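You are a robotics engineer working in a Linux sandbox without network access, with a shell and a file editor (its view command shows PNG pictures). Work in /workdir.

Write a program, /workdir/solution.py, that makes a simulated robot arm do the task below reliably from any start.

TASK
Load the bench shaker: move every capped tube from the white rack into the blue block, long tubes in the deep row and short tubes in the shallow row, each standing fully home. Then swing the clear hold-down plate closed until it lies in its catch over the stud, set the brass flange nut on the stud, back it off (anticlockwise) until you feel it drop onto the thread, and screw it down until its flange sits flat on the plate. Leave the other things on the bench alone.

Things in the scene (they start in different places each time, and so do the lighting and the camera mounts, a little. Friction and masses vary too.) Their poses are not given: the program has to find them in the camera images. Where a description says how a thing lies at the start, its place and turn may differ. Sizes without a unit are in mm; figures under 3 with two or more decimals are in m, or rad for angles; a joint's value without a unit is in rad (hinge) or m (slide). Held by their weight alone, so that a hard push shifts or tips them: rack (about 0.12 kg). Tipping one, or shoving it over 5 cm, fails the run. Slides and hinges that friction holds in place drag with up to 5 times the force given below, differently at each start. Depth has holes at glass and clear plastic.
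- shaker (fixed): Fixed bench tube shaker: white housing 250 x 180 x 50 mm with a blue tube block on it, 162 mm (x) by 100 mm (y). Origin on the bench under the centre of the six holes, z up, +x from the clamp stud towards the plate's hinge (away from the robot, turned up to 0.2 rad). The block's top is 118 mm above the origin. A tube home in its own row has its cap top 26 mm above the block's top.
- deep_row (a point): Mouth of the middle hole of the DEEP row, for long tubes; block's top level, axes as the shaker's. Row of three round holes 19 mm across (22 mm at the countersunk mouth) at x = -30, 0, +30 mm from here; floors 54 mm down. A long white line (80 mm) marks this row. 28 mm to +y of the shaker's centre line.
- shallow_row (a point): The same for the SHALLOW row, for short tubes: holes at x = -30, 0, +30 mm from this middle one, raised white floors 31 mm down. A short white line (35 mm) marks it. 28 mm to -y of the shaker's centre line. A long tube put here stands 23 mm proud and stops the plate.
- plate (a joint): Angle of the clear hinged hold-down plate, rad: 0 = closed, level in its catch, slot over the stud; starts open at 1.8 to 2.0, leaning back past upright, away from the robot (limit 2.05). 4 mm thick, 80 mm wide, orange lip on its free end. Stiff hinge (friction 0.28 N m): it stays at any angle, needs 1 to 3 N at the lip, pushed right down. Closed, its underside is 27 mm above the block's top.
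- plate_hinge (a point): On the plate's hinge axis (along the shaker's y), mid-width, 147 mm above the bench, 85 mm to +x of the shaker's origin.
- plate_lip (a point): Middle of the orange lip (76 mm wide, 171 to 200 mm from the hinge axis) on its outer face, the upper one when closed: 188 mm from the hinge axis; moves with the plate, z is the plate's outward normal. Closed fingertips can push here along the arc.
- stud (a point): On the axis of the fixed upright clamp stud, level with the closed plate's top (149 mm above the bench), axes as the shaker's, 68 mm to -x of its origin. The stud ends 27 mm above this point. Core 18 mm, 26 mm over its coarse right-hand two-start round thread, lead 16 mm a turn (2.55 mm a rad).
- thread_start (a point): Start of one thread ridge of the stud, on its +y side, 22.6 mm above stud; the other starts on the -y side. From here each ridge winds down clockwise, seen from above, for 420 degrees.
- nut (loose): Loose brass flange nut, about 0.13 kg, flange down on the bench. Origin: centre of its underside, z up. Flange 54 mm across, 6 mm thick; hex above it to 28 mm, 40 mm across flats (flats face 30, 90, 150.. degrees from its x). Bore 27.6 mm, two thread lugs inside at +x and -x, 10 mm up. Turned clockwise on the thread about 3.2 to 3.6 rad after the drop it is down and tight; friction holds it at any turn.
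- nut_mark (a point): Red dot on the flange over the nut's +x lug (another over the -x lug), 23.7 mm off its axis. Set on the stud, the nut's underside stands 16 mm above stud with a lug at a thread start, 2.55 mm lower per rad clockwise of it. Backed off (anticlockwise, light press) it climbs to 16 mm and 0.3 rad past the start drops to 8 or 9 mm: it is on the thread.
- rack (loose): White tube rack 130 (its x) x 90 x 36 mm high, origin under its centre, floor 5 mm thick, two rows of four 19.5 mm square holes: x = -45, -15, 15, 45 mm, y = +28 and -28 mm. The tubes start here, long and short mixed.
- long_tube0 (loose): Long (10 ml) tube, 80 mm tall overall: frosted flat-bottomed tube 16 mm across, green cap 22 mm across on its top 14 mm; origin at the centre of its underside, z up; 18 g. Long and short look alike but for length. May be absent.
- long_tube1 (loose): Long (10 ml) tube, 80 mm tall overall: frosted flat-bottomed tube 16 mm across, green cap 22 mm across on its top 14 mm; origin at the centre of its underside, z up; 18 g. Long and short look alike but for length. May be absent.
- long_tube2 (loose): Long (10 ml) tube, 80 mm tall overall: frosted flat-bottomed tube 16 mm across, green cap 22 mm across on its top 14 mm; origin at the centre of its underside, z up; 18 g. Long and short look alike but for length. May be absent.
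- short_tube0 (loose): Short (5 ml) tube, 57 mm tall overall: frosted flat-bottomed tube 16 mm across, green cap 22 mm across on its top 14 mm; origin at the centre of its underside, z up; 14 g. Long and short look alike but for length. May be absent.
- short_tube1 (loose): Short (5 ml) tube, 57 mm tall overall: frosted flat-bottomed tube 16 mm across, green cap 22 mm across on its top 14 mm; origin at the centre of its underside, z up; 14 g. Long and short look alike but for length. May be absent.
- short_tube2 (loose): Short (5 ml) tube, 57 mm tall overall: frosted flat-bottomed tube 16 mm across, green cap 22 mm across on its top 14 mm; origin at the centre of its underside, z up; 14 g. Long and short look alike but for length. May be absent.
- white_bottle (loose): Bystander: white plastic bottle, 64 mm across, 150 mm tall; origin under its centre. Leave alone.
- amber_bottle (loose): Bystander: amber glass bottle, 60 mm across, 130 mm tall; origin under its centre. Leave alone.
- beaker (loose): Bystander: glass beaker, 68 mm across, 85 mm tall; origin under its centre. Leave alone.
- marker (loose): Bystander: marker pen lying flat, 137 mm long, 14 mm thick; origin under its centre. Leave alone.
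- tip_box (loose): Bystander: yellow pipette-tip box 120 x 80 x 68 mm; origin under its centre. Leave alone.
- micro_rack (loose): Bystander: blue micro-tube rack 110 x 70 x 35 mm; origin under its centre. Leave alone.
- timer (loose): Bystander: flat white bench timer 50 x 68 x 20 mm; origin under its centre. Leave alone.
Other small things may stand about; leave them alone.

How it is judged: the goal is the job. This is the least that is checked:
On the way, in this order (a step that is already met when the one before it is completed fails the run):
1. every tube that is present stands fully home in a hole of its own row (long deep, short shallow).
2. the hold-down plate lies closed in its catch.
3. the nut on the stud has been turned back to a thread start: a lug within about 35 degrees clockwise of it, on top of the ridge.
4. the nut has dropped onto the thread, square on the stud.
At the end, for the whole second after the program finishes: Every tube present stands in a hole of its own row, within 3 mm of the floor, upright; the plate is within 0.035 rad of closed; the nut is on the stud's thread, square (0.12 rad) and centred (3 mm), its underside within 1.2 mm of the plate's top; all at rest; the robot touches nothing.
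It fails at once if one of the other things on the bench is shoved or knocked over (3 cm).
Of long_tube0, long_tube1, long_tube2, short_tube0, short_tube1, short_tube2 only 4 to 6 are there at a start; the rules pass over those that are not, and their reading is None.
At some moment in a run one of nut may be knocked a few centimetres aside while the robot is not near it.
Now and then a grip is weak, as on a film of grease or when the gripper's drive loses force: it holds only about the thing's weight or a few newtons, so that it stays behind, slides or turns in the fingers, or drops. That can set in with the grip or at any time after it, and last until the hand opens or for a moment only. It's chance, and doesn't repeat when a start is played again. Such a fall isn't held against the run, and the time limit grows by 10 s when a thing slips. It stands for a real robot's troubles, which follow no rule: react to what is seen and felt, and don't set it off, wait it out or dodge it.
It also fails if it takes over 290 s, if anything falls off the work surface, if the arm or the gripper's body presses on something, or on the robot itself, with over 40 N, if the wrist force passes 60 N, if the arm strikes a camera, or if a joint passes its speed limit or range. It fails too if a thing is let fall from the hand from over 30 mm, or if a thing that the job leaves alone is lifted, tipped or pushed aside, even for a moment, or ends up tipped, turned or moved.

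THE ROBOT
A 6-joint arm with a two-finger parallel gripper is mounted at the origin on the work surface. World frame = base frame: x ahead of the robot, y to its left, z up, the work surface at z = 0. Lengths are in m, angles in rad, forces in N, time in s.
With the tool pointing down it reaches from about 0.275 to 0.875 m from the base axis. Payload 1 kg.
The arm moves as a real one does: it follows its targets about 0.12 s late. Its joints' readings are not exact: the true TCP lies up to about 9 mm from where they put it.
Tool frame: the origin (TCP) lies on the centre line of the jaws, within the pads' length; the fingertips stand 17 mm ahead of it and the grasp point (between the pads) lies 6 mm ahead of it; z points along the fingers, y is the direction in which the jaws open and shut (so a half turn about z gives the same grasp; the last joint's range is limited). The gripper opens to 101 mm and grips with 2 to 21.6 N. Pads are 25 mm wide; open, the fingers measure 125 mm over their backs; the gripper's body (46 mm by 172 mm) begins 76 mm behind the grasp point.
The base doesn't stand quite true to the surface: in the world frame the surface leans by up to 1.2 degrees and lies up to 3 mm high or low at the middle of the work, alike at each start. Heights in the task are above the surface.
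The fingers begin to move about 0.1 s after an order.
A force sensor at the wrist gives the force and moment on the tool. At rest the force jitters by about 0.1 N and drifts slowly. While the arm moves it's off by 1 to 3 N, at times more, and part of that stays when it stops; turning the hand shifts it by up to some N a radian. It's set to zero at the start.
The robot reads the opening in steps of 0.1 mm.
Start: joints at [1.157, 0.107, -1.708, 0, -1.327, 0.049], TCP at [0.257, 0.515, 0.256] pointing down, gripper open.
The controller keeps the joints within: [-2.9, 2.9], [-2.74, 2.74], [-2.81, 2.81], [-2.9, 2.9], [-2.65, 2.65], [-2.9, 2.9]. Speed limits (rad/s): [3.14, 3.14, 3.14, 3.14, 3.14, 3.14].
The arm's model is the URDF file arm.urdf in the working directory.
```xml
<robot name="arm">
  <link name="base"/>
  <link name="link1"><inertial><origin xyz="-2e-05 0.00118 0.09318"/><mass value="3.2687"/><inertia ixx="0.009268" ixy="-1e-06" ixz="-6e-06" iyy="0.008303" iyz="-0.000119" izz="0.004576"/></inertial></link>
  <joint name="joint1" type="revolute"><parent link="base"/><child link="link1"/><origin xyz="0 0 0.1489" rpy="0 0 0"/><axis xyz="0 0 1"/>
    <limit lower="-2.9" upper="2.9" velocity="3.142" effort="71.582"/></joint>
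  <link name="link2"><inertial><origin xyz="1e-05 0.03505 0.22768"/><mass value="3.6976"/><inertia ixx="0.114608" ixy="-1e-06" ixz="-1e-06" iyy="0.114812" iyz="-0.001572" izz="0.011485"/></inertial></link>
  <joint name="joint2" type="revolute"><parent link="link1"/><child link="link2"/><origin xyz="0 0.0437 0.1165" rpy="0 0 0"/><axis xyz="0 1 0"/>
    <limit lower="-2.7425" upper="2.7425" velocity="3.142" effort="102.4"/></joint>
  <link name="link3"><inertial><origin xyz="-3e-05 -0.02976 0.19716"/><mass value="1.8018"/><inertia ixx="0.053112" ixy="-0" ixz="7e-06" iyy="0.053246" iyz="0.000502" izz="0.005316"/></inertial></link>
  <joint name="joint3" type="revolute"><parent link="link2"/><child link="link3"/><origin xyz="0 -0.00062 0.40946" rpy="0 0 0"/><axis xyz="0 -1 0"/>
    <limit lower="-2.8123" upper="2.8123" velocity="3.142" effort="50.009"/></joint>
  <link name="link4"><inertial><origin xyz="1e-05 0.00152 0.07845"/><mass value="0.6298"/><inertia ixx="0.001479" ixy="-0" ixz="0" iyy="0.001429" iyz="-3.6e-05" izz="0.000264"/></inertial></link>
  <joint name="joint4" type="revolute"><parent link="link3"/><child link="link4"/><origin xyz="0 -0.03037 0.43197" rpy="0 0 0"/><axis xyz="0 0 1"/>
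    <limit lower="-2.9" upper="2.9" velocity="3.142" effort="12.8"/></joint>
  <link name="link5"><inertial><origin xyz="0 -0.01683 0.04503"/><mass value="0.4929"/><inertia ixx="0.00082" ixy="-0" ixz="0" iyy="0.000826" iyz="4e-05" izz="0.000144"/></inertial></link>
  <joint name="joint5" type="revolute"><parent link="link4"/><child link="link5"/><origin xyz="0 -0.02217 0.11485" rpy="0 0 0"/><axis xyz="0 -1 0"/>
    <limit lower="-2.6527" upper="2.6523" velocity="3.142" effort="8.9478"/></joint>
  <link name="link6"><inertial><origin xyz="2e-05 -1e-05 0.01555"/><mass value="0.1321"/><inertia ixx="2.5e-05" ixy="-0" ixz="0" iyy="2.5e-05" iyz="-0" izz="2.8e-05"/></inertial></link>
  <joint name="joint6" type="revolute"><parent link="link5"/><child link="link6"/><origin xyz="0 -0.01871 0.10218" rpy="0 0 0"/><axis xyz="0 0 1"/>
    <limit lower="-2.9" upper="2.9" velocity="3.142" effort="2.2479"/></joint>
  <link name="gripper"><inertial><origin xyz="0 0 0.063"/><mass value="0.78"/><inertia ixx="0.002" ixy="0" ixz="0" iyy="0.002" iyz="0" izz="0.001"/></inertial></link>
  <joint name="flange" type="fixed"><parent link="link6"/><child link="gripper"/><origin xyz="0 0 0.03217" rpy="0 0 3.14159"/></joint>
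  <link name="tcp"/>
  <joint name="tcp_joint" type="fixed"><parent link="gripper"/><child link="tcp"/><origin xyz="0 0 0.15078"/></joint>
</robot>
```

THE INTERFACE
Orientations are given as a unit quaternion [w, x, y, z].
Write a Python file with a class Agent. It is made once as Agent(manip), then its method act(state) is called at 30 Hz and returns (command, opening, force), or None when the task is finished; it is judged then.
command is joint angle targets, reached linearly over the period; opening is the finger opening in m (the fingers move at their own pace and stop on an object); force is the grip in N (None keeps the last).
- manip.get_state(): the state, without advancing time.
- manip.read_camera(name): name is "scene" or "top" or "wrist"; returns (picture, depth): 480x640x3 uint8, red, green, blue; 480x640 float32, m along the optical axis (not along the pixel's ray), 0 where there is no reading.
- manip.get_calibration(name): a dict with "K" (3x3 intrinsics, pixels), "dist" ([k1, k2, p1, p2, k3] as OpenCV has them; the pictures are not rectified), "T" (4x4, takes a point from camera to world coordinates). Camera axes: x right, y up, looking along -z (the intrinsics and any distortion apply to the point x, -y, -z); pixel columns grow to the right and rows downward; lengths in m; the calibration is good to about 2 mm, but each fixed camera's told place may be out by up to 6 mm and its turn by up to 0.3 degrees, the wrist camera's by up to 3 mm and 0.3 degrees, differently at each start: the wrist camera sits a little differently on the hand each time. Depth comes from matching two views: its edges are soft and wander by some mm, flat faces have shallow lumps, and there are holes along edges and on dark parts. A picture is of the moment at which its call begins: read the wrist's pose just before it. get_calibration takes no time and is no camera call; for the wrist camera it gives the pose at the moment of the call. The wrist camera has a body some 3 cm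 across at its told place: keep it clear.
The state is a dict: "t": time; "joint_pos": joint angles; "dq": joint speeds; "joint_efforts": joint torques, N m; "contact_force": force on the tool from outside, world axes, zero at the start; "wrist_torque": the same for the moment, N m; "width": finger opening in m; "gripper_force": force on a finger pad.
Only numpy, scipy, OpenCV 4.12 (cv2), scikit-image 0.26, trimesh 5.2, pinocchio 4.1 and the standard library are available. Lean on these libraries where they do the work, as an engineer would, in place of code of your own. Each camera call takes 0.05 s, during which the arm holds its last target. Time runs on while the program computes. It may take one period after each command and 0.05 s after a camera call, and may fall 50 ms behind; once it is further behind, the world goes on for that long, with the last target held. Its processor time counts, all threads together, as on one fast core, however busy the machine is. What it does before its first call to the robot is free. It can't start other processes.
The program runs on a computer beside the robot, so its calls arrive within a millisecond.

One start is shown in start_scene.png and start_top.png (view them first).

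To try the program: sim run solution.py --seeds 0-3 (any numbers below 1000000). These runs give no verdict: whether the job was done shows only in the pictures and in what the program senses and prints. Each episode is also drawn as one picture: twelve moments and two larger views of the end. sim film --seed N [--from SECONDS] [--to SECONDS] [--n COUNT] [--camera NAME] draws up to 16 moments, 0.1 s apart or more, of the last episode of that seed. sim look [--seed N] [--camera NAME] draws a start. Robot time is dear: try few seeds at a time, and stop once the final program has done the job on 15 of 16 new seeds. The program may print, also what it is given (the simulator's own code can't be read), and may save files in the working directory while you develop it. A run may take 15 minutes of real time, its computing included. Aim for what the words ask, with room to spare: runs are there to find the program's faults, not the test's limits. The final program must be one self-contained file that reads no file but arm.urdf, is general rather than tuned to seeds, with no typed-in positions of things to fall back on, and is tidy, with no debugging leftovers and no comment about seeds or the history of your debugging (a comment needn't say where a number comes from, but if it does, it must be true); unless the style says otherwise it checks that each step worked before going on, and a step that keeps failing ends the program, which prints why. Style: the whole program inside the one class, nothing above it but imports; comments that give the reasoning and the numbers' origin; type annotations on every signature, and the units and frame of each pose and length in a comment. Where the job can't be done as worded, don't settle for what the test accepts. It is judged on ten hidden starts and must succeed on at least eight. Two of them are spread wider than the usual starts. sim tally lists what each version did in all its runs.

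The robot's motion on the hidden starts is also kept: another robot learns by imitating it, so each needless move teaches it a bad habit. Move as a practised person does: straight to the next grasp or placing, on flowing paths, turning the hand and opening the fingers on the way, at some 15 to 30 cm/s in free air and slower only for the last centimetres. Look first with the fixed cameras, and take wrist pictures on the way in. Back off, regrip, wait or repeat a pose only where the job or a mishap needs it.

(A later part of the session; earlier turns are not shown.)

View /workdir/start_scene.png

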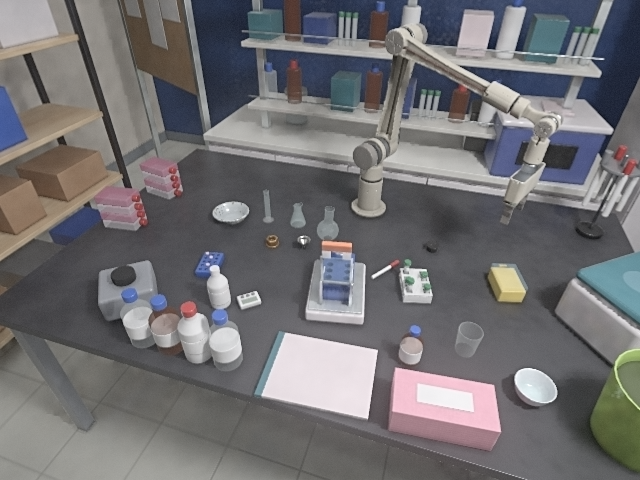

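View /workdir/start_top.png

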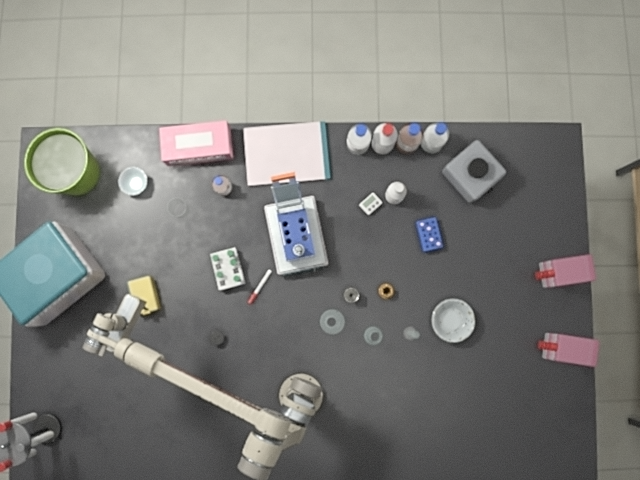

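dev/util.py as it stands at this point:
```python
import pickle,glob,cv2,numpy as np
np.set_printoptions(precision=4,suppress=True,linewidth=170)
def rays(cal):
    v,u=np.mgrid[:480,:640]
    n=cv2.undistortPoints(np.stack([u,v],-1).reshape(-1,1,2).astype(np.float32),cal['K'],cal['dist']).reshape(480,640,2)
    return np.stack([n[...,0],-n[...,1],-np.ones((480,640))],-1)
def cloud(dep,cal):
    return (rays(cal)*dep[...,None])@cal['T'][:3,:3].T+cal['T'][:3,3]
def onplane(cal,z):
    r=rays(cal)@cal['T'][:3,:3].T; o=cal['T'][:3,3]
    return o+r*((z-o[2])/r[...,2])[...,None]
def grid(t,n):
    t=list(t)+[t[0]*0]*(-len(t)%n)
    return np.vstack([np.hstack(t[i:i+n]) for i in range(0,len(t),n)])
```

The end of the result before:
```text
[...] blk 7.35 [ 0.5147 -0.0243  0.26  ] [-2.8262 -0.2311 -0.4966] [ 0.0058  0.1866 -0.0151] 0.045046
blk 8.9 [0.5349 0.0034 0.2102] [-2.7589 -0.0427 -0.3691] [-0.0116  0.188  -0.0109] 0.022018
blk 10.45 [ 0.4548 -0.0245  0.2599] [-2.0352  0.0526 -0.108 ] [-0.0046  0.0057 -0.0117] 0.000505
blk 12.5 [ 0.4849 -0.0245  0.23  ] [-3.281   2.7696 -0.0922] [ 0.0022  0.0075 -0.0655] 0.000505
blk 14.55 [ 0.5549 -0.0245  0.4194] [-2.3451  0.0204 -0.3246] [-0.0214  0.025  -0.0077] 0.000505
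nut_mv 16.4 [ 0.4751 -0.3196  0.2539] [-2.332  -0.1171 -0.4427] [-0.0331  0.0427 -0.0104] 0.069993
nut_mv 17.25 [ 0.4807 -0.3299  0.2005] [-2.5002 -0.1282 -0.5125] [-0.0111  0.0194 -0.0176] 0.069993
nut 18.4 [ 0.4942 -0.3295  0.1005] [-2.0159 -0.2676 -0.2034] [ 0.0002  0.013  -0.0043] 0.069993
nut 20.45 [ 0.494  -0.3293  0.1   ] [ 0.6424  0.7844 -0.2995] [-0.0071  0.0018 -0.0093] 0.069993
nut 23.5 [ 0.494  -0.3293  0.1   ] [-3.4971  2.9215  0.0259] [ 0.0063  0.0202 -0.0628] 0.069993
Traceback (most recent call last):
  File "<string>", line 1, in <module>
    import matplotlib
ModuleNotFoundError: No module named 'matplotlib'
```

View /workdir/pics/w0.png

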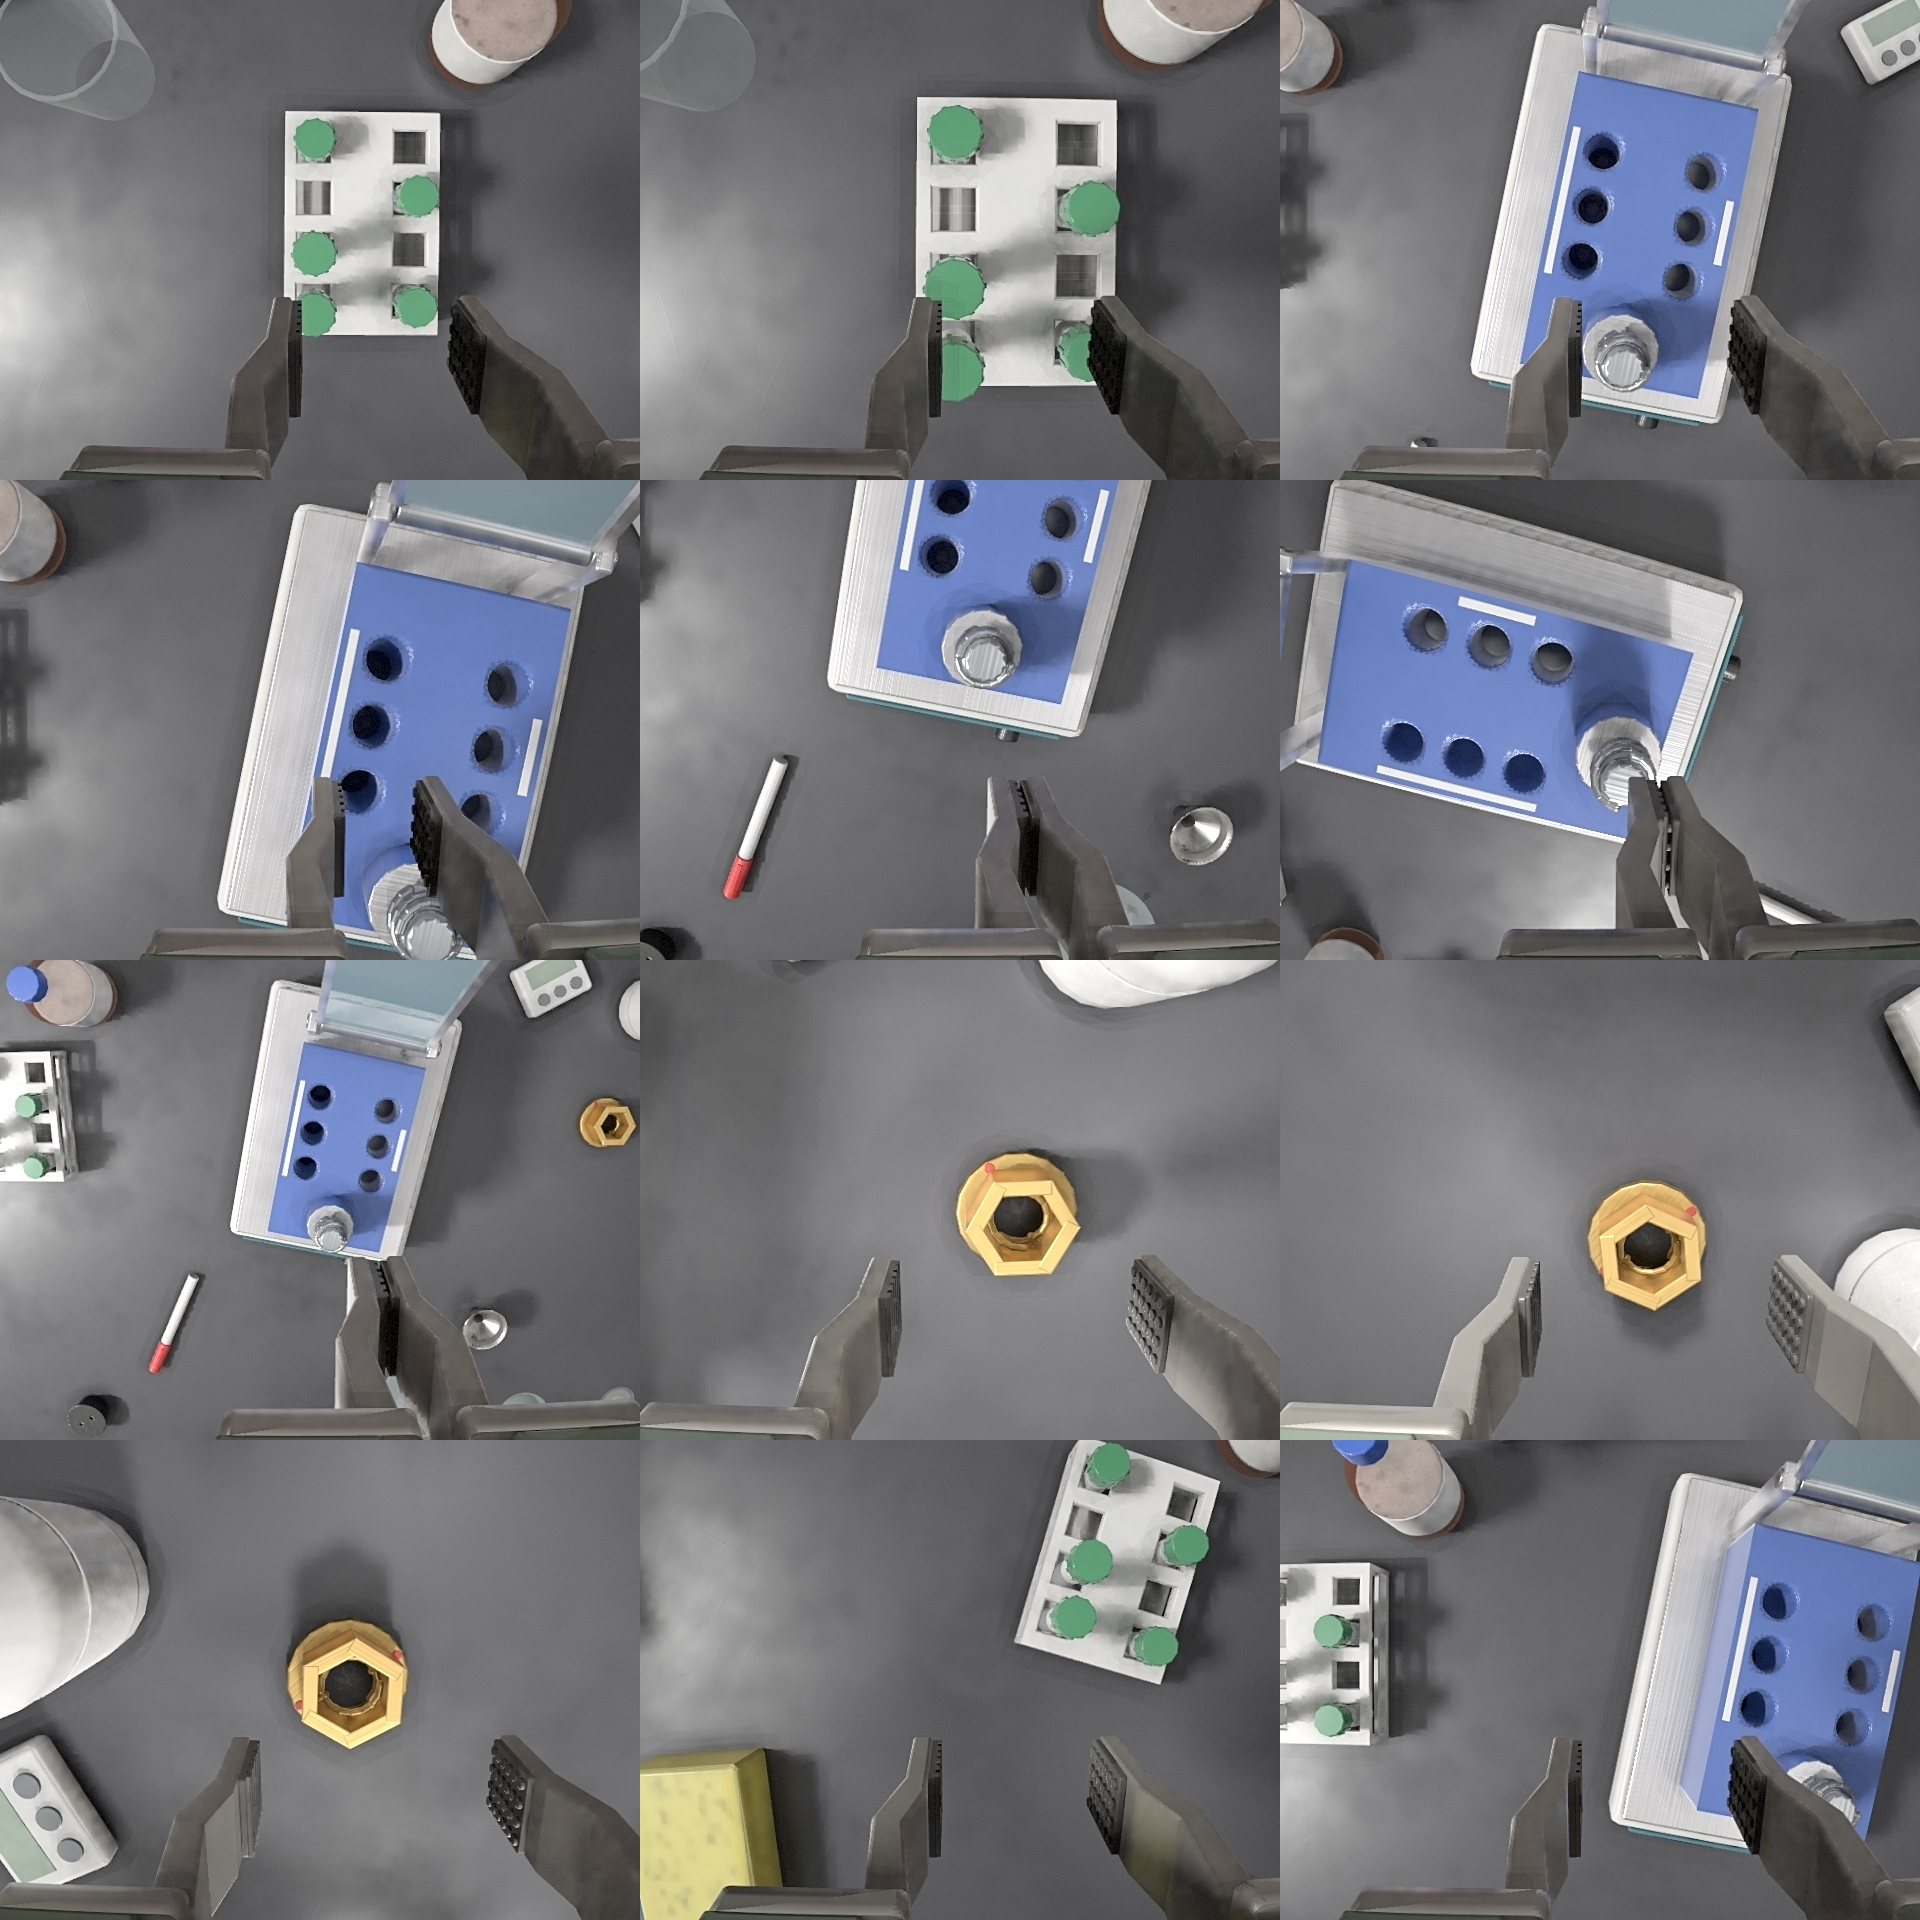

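```bash
cd /workdir; cat > dev/v6.py <<'E'
from util import *
from scipy import ndimage as ni
def plane(P):
    w=np.ones(len(P),bool)
    for t in (.01,.004,.002,.0015):
        c=np.linalg.lstsq(np.c_[P[w,:2]-P[:,:2].mean(0),np.ones(w.sum())],P[w,2],rcond=None)[0]
        r=P[:,2]-np.c_[P[:,:2]-P[:,:2].mean(0),np.ones(len(P))]@c; w=abs(r)<t
    return c,r[w].std(),w
for k,f in enumerate(sorted(glob.glob('data/ex1_*.pkl'))):
    log,pics=pickle.load(open(f,'rb')); tiles=[]
    for p in pics:
        im,dep,cal=p['im'],p['dep'],p['cal']; P=cloud(dep,cal); hsv=cv2.cvtColor(im,cv2.COLOR_RGB2HSV); z=P[...,2]
        print(p['tag'],p['T'][:3,3])
        m=(dep>0)&(abs(z)<.015); c,s,w=plane(P[m]); print('   bench',c,'%.4f'%s,P[m].mean(0))
        if 'rack' in p['tag']:
            n,l,st,cc=cv2.connectedComponentsWithStats(cv2.inRange(hsv,(55,60,40),(88,255,255)))
            for i in range(1,n):
                if st[i,4]>300:
                    kk=ni.binary_erosion(l==i,iterations=7)&(dep>0); zz=np.median(z[kk]); print('   cap',st[i,4],onplane(cal,zz)[l==i].mean(0),'%.4f'%z[kk].std(),np.median(hsv[l==i],0))
            m=(dep>0)&(abs(z-.036)<.01)&(hsv[...,2]>150); c,s,w=plane(P[m]); print('   rack',c,s)
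        if 'blk' in p['tag']:
            m=ni.binary_erosion(cv2.inRange(hsv,(105,80,60),(125,255,255))>0,iterations=5)&(dep>0)&(abs(z-.118)<.012); c,s,w=plane(P[m]); print('   blk',c,'%.4f'%s,P[m].mean(0))
            zz=c[2]
            n,l,st,cc=cv2.connectedComponentsWithStats(((hsv[...,1]<50)&(hsv[...,2]>120)&(abs(z-zz)<.004)).astype(np.uint8))
            for i in range(1,n):
                if st[i,4]>150:
                    Q=onplane(cal,zz)[l==i]; print('   line',st[i,4],Q.mean(0),np.round(np.hstack(cv2.minAreaRect((Q[:,:2]*1e3).astype('f'))),2))
        if 'nut' in p['tag']:
            m=(cv2.inRange(hsv,(12,80,60),(28,255,255))>0)&(dep>0); zz=np.percentile(z[m],80); kk=m&(z>zz-.003)
            print('   nut',zz,np.round(np.hstack(cv2.minEnclosingCircle((onplane(cal,zz)[kk][:,:2]*1e3).astype('f'))),2))
        if not p['tag'].endswith('mv'):
            z0={'rack':.03,'blk':.1,'nut':-.005}[p['tag']];rg={'rack':.07,'blk':.09,'nut':.04}[p['tag']]
            zz=cv2.applyColorMap(np.clip((z-z0)/rg*255,0,255).astype(np.uint8),cv2.COLORMAP_TURBO); zz[dep==0]=0; tiles.append(zz)
    cv2.imwrite('pics/d%d.png'%k,grid(tiles[:9],3))
    cv2.imwrite('pics/w%d.png'%k,grid([p['im'] for p in pics if not p['tag'].endswith('mv')][:9],3)[...,::-1])
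E
python3 dev/v6.py
```

View /workdir/pics/d0.png

View /workdir/pics/w1.png

```text
rack_mv [0.4701 0.3695 0.2131]
   bench [0.0248 0.0089 0.003 ] 0.0007 [0.4939 0.3986 0.0032]
   cap 1285 [0.6248 0.341  0.0676] 0.0007 [ 71. 105. 147.]
   cap 1369 [0.594  0.2858 0.0663] 0.0008 [ 71. 101. 150.]
   cap 1459 [0.5647 0.3414 0.0892] 0.0007 [ 71. 101. 157.]
   cap 1358 [0.5352 0.3412 0.0885] 0.0007 [ 71. 100. 157.]
   cap 1326 [0.5353 0.2862 0.0648] 0.0007 [ 71.  98. 154.]
   rack [0.0244 0.0107 0.0403] 0.0006766091436417852
rack_mv [0.521  0.334  0.2024]
   bench [0.0261 0.0086 0.0042] 0.0007 [0.5514 0.3607 0.0043]
   cap 1236 [0.6254 0.3402 0.0677] 0.0007 [ 71. 102. 161.]
   cap 1281 [0.5948 0.2846 0.0666] 0.0007 [ 71. 100. 163.]
   cap 1461 [0.5652 0.3406 0.0893] 0.0007 [ 71.  96. 168.]
   cap 1443 [0.5355 0.3407 0.0885] 0.0007 [ 71.  97. 166.]
   cap 1262 [0.5358 0.2855 0.065 ] 0.0007 [ 71.  95. 165.]
   rack [0.0248 0.0117 0.0405] 0.0006711290219767623
rack [0.5406 0.3236 0.2   ]
   bench [0.0266 0.0085 0.0046] 0.0007 [0.574  0.3425 0.0047]
   cap 1234 [0.6256 0.3401 0.0679] 0.0007 [ 71. 100. 162.]
   cap 1251 [0.5951 0.2846 0.0665] 0.0007 [ 71.  98. 164.]
   cap 1472 [0.5653 0.3404 0.0893] 0.0007 [ 71.  95. 168.]
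   cap 1246 [0.5359 0.2855 0.065 ] 0.0007 [ 71.  96. 165.]
   cap 1275 [0.5353 0.3395 0.0885] 0.0007 [ 71.  96. 165.]
   rack [0.0251 0.0119 0.0406] 0.0006661662721756091
rack_mv [0.5442 0.3239 0.1796]
   bench [0.0265 0.0085 0.0046] 0.0007 [0.5782 0.3443 0.0048]
   cap 1438 [0.6255 0.34   0.0678] 0.0007 [ 71. 100. 162.]
   cap 1465 [0.5951 0.2846 0.0665] 0.0007 [ 71.  99. 163.]
   cap 1743 [0.5652 0.3404 0.0892] 0.0007 [ 71.  95. 165.]
   cap 1461 [0.5358 0.2855 0.0648] 0.0007 [ 71.  96. 163.]
   cap 1501 [0.5352 0.3394 0.0884] 0.0007 [ 71.  97. 162.]
   rack [0.0248 0.0116 0.0405] 0.0006606894902882839
rack [0.5509 0.3237 0.1305]
   bench [0.0265 0.0085 0.0047] 0.0006 [0.5866 0.3474 0.0049]
   cap 2235 [0.6253 0.3399 0.0676] 0.0007 [ 71. 101. 158.]
   cap 2280 [0.5949 0.2844 0.0663] 0.0007 [ 71.  99. 155.]
   cap 2645 [0.5654 0.3398 0.0891] 0.0007 [ 71.  97. 157.]
   cap 1209 [0.5364 0.2903 0.0647] 0.0008 [ 70.  94. 151.]
   cap 2137 [0.5353 0.3384 0.0883] 0.0006 [ 71.  98. 153.]
   rack [0.025  0.0106 0.0405] 0.0006344064610350637
blk_mv [0.5315 0.0886 0.2621]
   bench [0.0276 0.0047 0.0048] 0.0007 [0.5608 0.1623 0.0049]
   blk [0.0277 0.0051 0.1222] 0.0006 [ 0.5771 -0.0201  0.1217]
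   line 168 [ 0.6432 -0.0755  0.1222] [644.12 -75.12  14.03   8.82  11.88]
   line 1109 [0.5797 0.0254 0.1222] [579.99  25.39   4.27  80.42  78.11]
   line 453 [ 0.5619 -0.0615  0.1222] [562.01 -61.44   4.53  35.21  77.68]
blk [ 0.5273 -0.0095  0.2596]
   bench [0.0275 0.0026 0.0045] 0.0007 [0.5566 0.0349 0.0046]
   blk [0.0275 0.0024 0.1227] 0.0006 [ 0.5723 -0.0228  0.1226]
   line 1146 [0.5799 0.0247 0.1227] [580.12  24.63   4.2   80.06  78.52]
   line 509 [ 0.5621 -0.0626  0.1227] [562.16 -62.57   4.3   35.14  78.01]
blk [0.5477 0.0182 0.2102]
   bench [0.0276 0.0032 0.005 ] 0.0007 [0.5795 0.0926 0.0051]
   blk [0.0278 0.0041 0.1227] 0.0006 [ 0.5864 -0.0216  0.1225]
   line 274 [ 0.6427 -0.0766  0.1227] [643.59 -76.32  14.66   8.71  18.95]
   line 1381 [0.587  0.0233 0.1227] [586.99  23.29   4.14  66.09  78.39]
   line 726 [ 0.5619 -0.0622  0.1227] [562.09 -62.23   4.45  35.12  77.89]
blk [ 0.4676 -0.0097  0.2599]
   bench [0.0274 0.0019 0.0009] 0.0007 [0.4161 0.0255 0.0011]
   blk [0.028  0.0016 0.1219] 0.0006 [ 0.5343 -0.0127  0.1219]
   line 787 [0.5626 0.028  0.1219] [562.44  28.03   4.29  43.73  78.5 ]
   line 646 [ 0.5624 -0.0632  0.1219] [562.31 -63.16   4.45  35.46  77.94]
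blk [ 0.4977 -0.0097  0.23  ]
   bench [ 0.0324 -0.0025  0.0016] 0.0007 [0.4661 0.0289 0.0018]
   blk [ 0.0324 -0.0034  0.123 ] 0.0006 [ 0.5681 -0.0201  0.1227]
   line 749 [ 0.5619 -0.0602  0.123 ] [561.94 -60.24   4.32  35.35  78.57]
   line 194 [0.6586 0.0079 0.123 ] [658.09   7.97  10.44  13.3   32.7 ]
   line 1314 [0.58   0.0272 0.123 ] [580.14  27.2    4.45  80.58  79.23]
blk [ 0.5677 -0.0096  0.4194]
   bench [0.0277 0.0018 0.0015] 0.0007 [0.4657 0.0181 0.0017]
   blk [0.0273 0.0011 0.1222] 0.0007 [ 0.5699 -0.0181  0.1221]
   line 502 [0.581  0.0248 0.1222] [580.46  24.93   4.3   79.54  78.36]
   line 238 [ 0.5626 -0.0623  0.1222] [562.44 -62.22   4.72  34.7   78.1 ]
nut_mv [ 0.5509 -0.2839  0.2547]
   bench [ 0.0257 -0.0022  0.0035] 0.0007 [ 0.5182 -0.2946  0.0036]
   nut 0.03213445644290075 [ 573.69 -303.34   21.83]
nut_mv [ 0.5577 -0.2931  0.2003]
   bench [ 0.0257 -0.0021  0.004 ] 0.0007 [ 0.5425 -0.2899  0.0041]
   nut 0.03231110728602672 [ 574.39 -303.97   22.62]
nut [ 0.5713 -0.2927  0.1007]
   bench [ 0.0258 -0.0021  0.0047] 0.0006 [ 0.5821 -0.2725  0.0048]
   nut 0.032282573332301695 [ 573.98 -303.09   22.71]
nut [ 0.571  -0.2925  0.1   ]
   bench [ 0.0211 -0.0066  0.0039] 0.0006 [ 0.5497 -0.276   0.004 ]
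   nut 0.03221863017065431 [ 575.82 -302.67   22.91]
nut [ 0.5709 -0.2925  0.0999]
   bench [ 0.0308 -0.0063  0.0046] 0.0006 [ 0.5699 -0.307   0.0047]
   nut 0.032412949434342475 [ 573.13 -301.41   22.51]
rack_mv [0.3887 0.45   0.2133]
   bench [0.0241 0.0076 0.0012] 0.0007 [0.4143 0.4818 0.0014]
   cap 1048 [0.5118 0.4329 0.0653] 0.0007 [ 70.  73. 170.]
   cap 1264 [0.5118 0.3767 0.0878] 0.0007 [ 70.  82. 163.]
   cap 1216 [0.4518 0.4321 0.0868] 0.0007 [ 70.  73. 163.]
   cap 728 [0.4202 0.4324 0.063 ] 0.0007 [ 69.  68. 111.]
   rack [0.0241 0.0083 0.0378] 0.0006685146951918645
rack_mv [0.4201 0.4338 0.2027]
   bench [0.0246 0.0077 0.0022] 0.0007 [0.469  0.4556 0.0024]
   cap 1335 [0.5123 0.3767 0.0878] 0.0007 [ 70.  81. 166.]
   cap 1120 [0.5124 0.4329 0.0652] 0.0007 [ 70.  74. 170.]
   cap 1287 [0.4523 0.4322 0.0868] 0.0007 [ 70.  72. 163.]
   cap 1054 [0.4228 0.432  0.063 ] 0.0007 [ 69.  76. 104.]
   rack [0.0244 0.0083 0.0378] 0.0006659158808748701
rack [0.4326 0.4294 0.2   ]
   bench [0.0248 0.0078 0.0026] 0.0007 [0.4865 0.4494 0.0028]
   cap 1355 [0.5125 0.3767 0.0878] 0.0007 [ 70.  80. 166.]
   cap 1113 [0.5127 0.433  0.0652] 0.0007 [ 70.  75. 169.]
   cap 1339 [0.4525 0.4323 0.0867] 0.0007 [ 70.  73. 163.]
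   cap 1126 [0.4232 0.4321 0.0629] 0.0007 [ 69.  80. 105.]
   rack [0.0245 0.0091 0.0378] 0.0006609260501462754
rack_mv [0.4361 0.4298 0.1795]
   bench [0.0248 0.0077 0.0026] 0.0007 [0.4883 0.4514 0.0027]
   cap 1593 [0.5125 0.3766 0.0877] 0.0006 [ 70.  81. 165.]
   cap 1304 [0.5126 0.4329 0.0651] 0.0007 [ 70.  74. 170.]
   cap 1606 [0.4524 0.4322 0.0867] 0.0007 [ 70.  73. 162.]
   cap 1317 [0.4231 0.4319 0.063 ] 0.0007 [ 69.  80. 104.]
   rack [0.0242 0.0081 0.0378] 0.0006541751100058887
rack [0.4428 0.4295 0.1303]
   bench [0.0247 0.0077 0.0025] 0.0006 [0.4909 0.4554 0.0027]
   cap 2600 [0.5125 0.3766 0.0875] 0.0007 [ 71.  84. 163.]
   cap 2024 [0.5125 0.4328 0.0649] 0.0006 [ 70.  75. 171.]
   cap 2637 [0.4524 0.432  0.0865] 0.0006 [ 70.  72. 159.]
   cap 2042 [0.423  0.4318 0.0627] 0.0007 [70. 86. 99.]
   rack [0.0245 0.008  0.0377] 0.0006292847474548491
blk_mv [0.4906 0.1102 0.2627]
   bench [0.0272 0.0024 0.0037] 0.0007 [0.5237 0.1914 0.0038]
   blk [0.0265 0.0023 0.1223] 0.0006 [ 0.5646 -0.0268  0.1219]
   line 165 [0.6428 0.0206 0.1223] [645.42  20.35  16.88  10.16  24.8 ]
   line 1085 [0.562  0.004  0.1223] [562.26   4.05  79.88   4.47   8.29]
blk [ 0.5147 -0.0243  0.26  ]
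   bench [ 0.0271 -0.0007  0.004 ] 0.0007 [0.5476 0.0206 0.0041]
   blk [ 0.027  -0.001   0.1226] 0.0006 [ 0.5669 -0.0401  0.1225]
   line 1180 [0.5628 0.0028 0.1226] [562.66   2.77  80.41   4.35   9.15]
   line 532 [ 0.5765 -0.0852  0.1226] [576.52 -85.23  35.28   4.56   8.73]
blk [0.5349 0.0034 0.2102]
   bench [ 0.0273 -0.      0.0045] 0.0007 [0.573  0.0798 0.0045]
   blk [0.0271 0.0004 0.1224] 0.0006 [ 0.571  -0.0434  0.1223]
   line 233 [ 0.6572 -0.0691  0.1224] [657.81 -68.58  14.35   7.97  39.58]
   line 1734 [0.5628 0.0032 0.1224] [562.58   3.1   80.08   4.39   8.98]
   line 732 [ 0.5765 -0.0849  0.1224] [576.51 -84.94  35.3    4.48   8.4 ]
blk [ 0.4548 -0.0245  0.2599]
   bench [ 0.0271 -0.0014  0.0002] 0.0007 [0.4049 0.017  0.0005]
   blk [ 0.0273 -0.0008  0.1217] 0.0006 [ 0.5271 -0.0483  0.1216]
   line 892 [0.5476 0.     0.1217] [547.02   0.01  48.64   4.54   8.91]
   line 243 [ 0.5657 -0.0876  0.1217] [565.63 -87.66  12.77   4.53   8.03]
blk [ 0.4849 -0.0245  0.23  ]
   bench [ 0.0294 -0.0027  0.0009] 0.0007 [0.449  0.0253 0.001 ]
   blk [ 0.0292 -0.0037  0.1225] 0.0006 [ 0.5646 -0.0461  0.1223]
   line 787 [ 0.5785 -0.0855  0.1225] [578.65 -85.5   35.89   4.51   9.1 ]
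   line 1354 [0.5646 0.0024 0.1225] [564.7    2.37  80.74   4.51   9.78]
blk [ 0.5549 -0.0245  0.4194]
   bench [ 0.0272 -0.0015  0.0013] 0.0007 [0.4655 0.0138 0.0015]
   blk [0.0274 0.0006 0.1221] 0.0007 [ 0.5665 -0.0429  0.1221]
   line 541 [0.5635 0.0027 0.1221] [562.85   2.69  79.73   4.62   9.06]
   line 242 [ 0.5766 -0.0854  0.1221] [576.65 -85.41  34.44   4.73   8.7 ]
nut_mv [ 0.4751 -0.3196  0.2539]
   bench [ 0.0247 -0.0061  0.0018] 0.0007 [ 0.4444 -0.3087  0.0019]
   nut 0.030872190526221154 [ 503.57 -354.17   22.14]
nut_mv [ 0.4807 -0.3299  0.2005]
   bench [ 0.0247 -0.0061  0.0022] 0.0007 [ 0.4677 -0.307   0.0023]
   nut 0.03070012585305089 [ 503.15 -354.4    22.39]
nut [ 0.4942 -0.3295  0.1005]
   bench [ 0.0247 -0.0059  0.0028] 0.0006 [ 0.5085 -0.3072  0.003 ]
   nut 0.030683015434857998 [ 503.71 -353.76   23.1 ]
nut [ 0.494  -0.3293  0.1   ]
   bench [ 0.0234 -0.008   0.002 ] 0.0006 [ 0.4771 -0.3127  0.0022]
   nut 0.030672411223906428 [ 502.85 -355.06   22.99]
nut [ 0.494  -0.3293  0.1   ]
   bench [ 0.027 -0.007  0.003] 0.0006 [ 0.5094 -0.342   0.0032]
   nut 0.030756006184126106 [ 505.13 -354.69   22.66]
```

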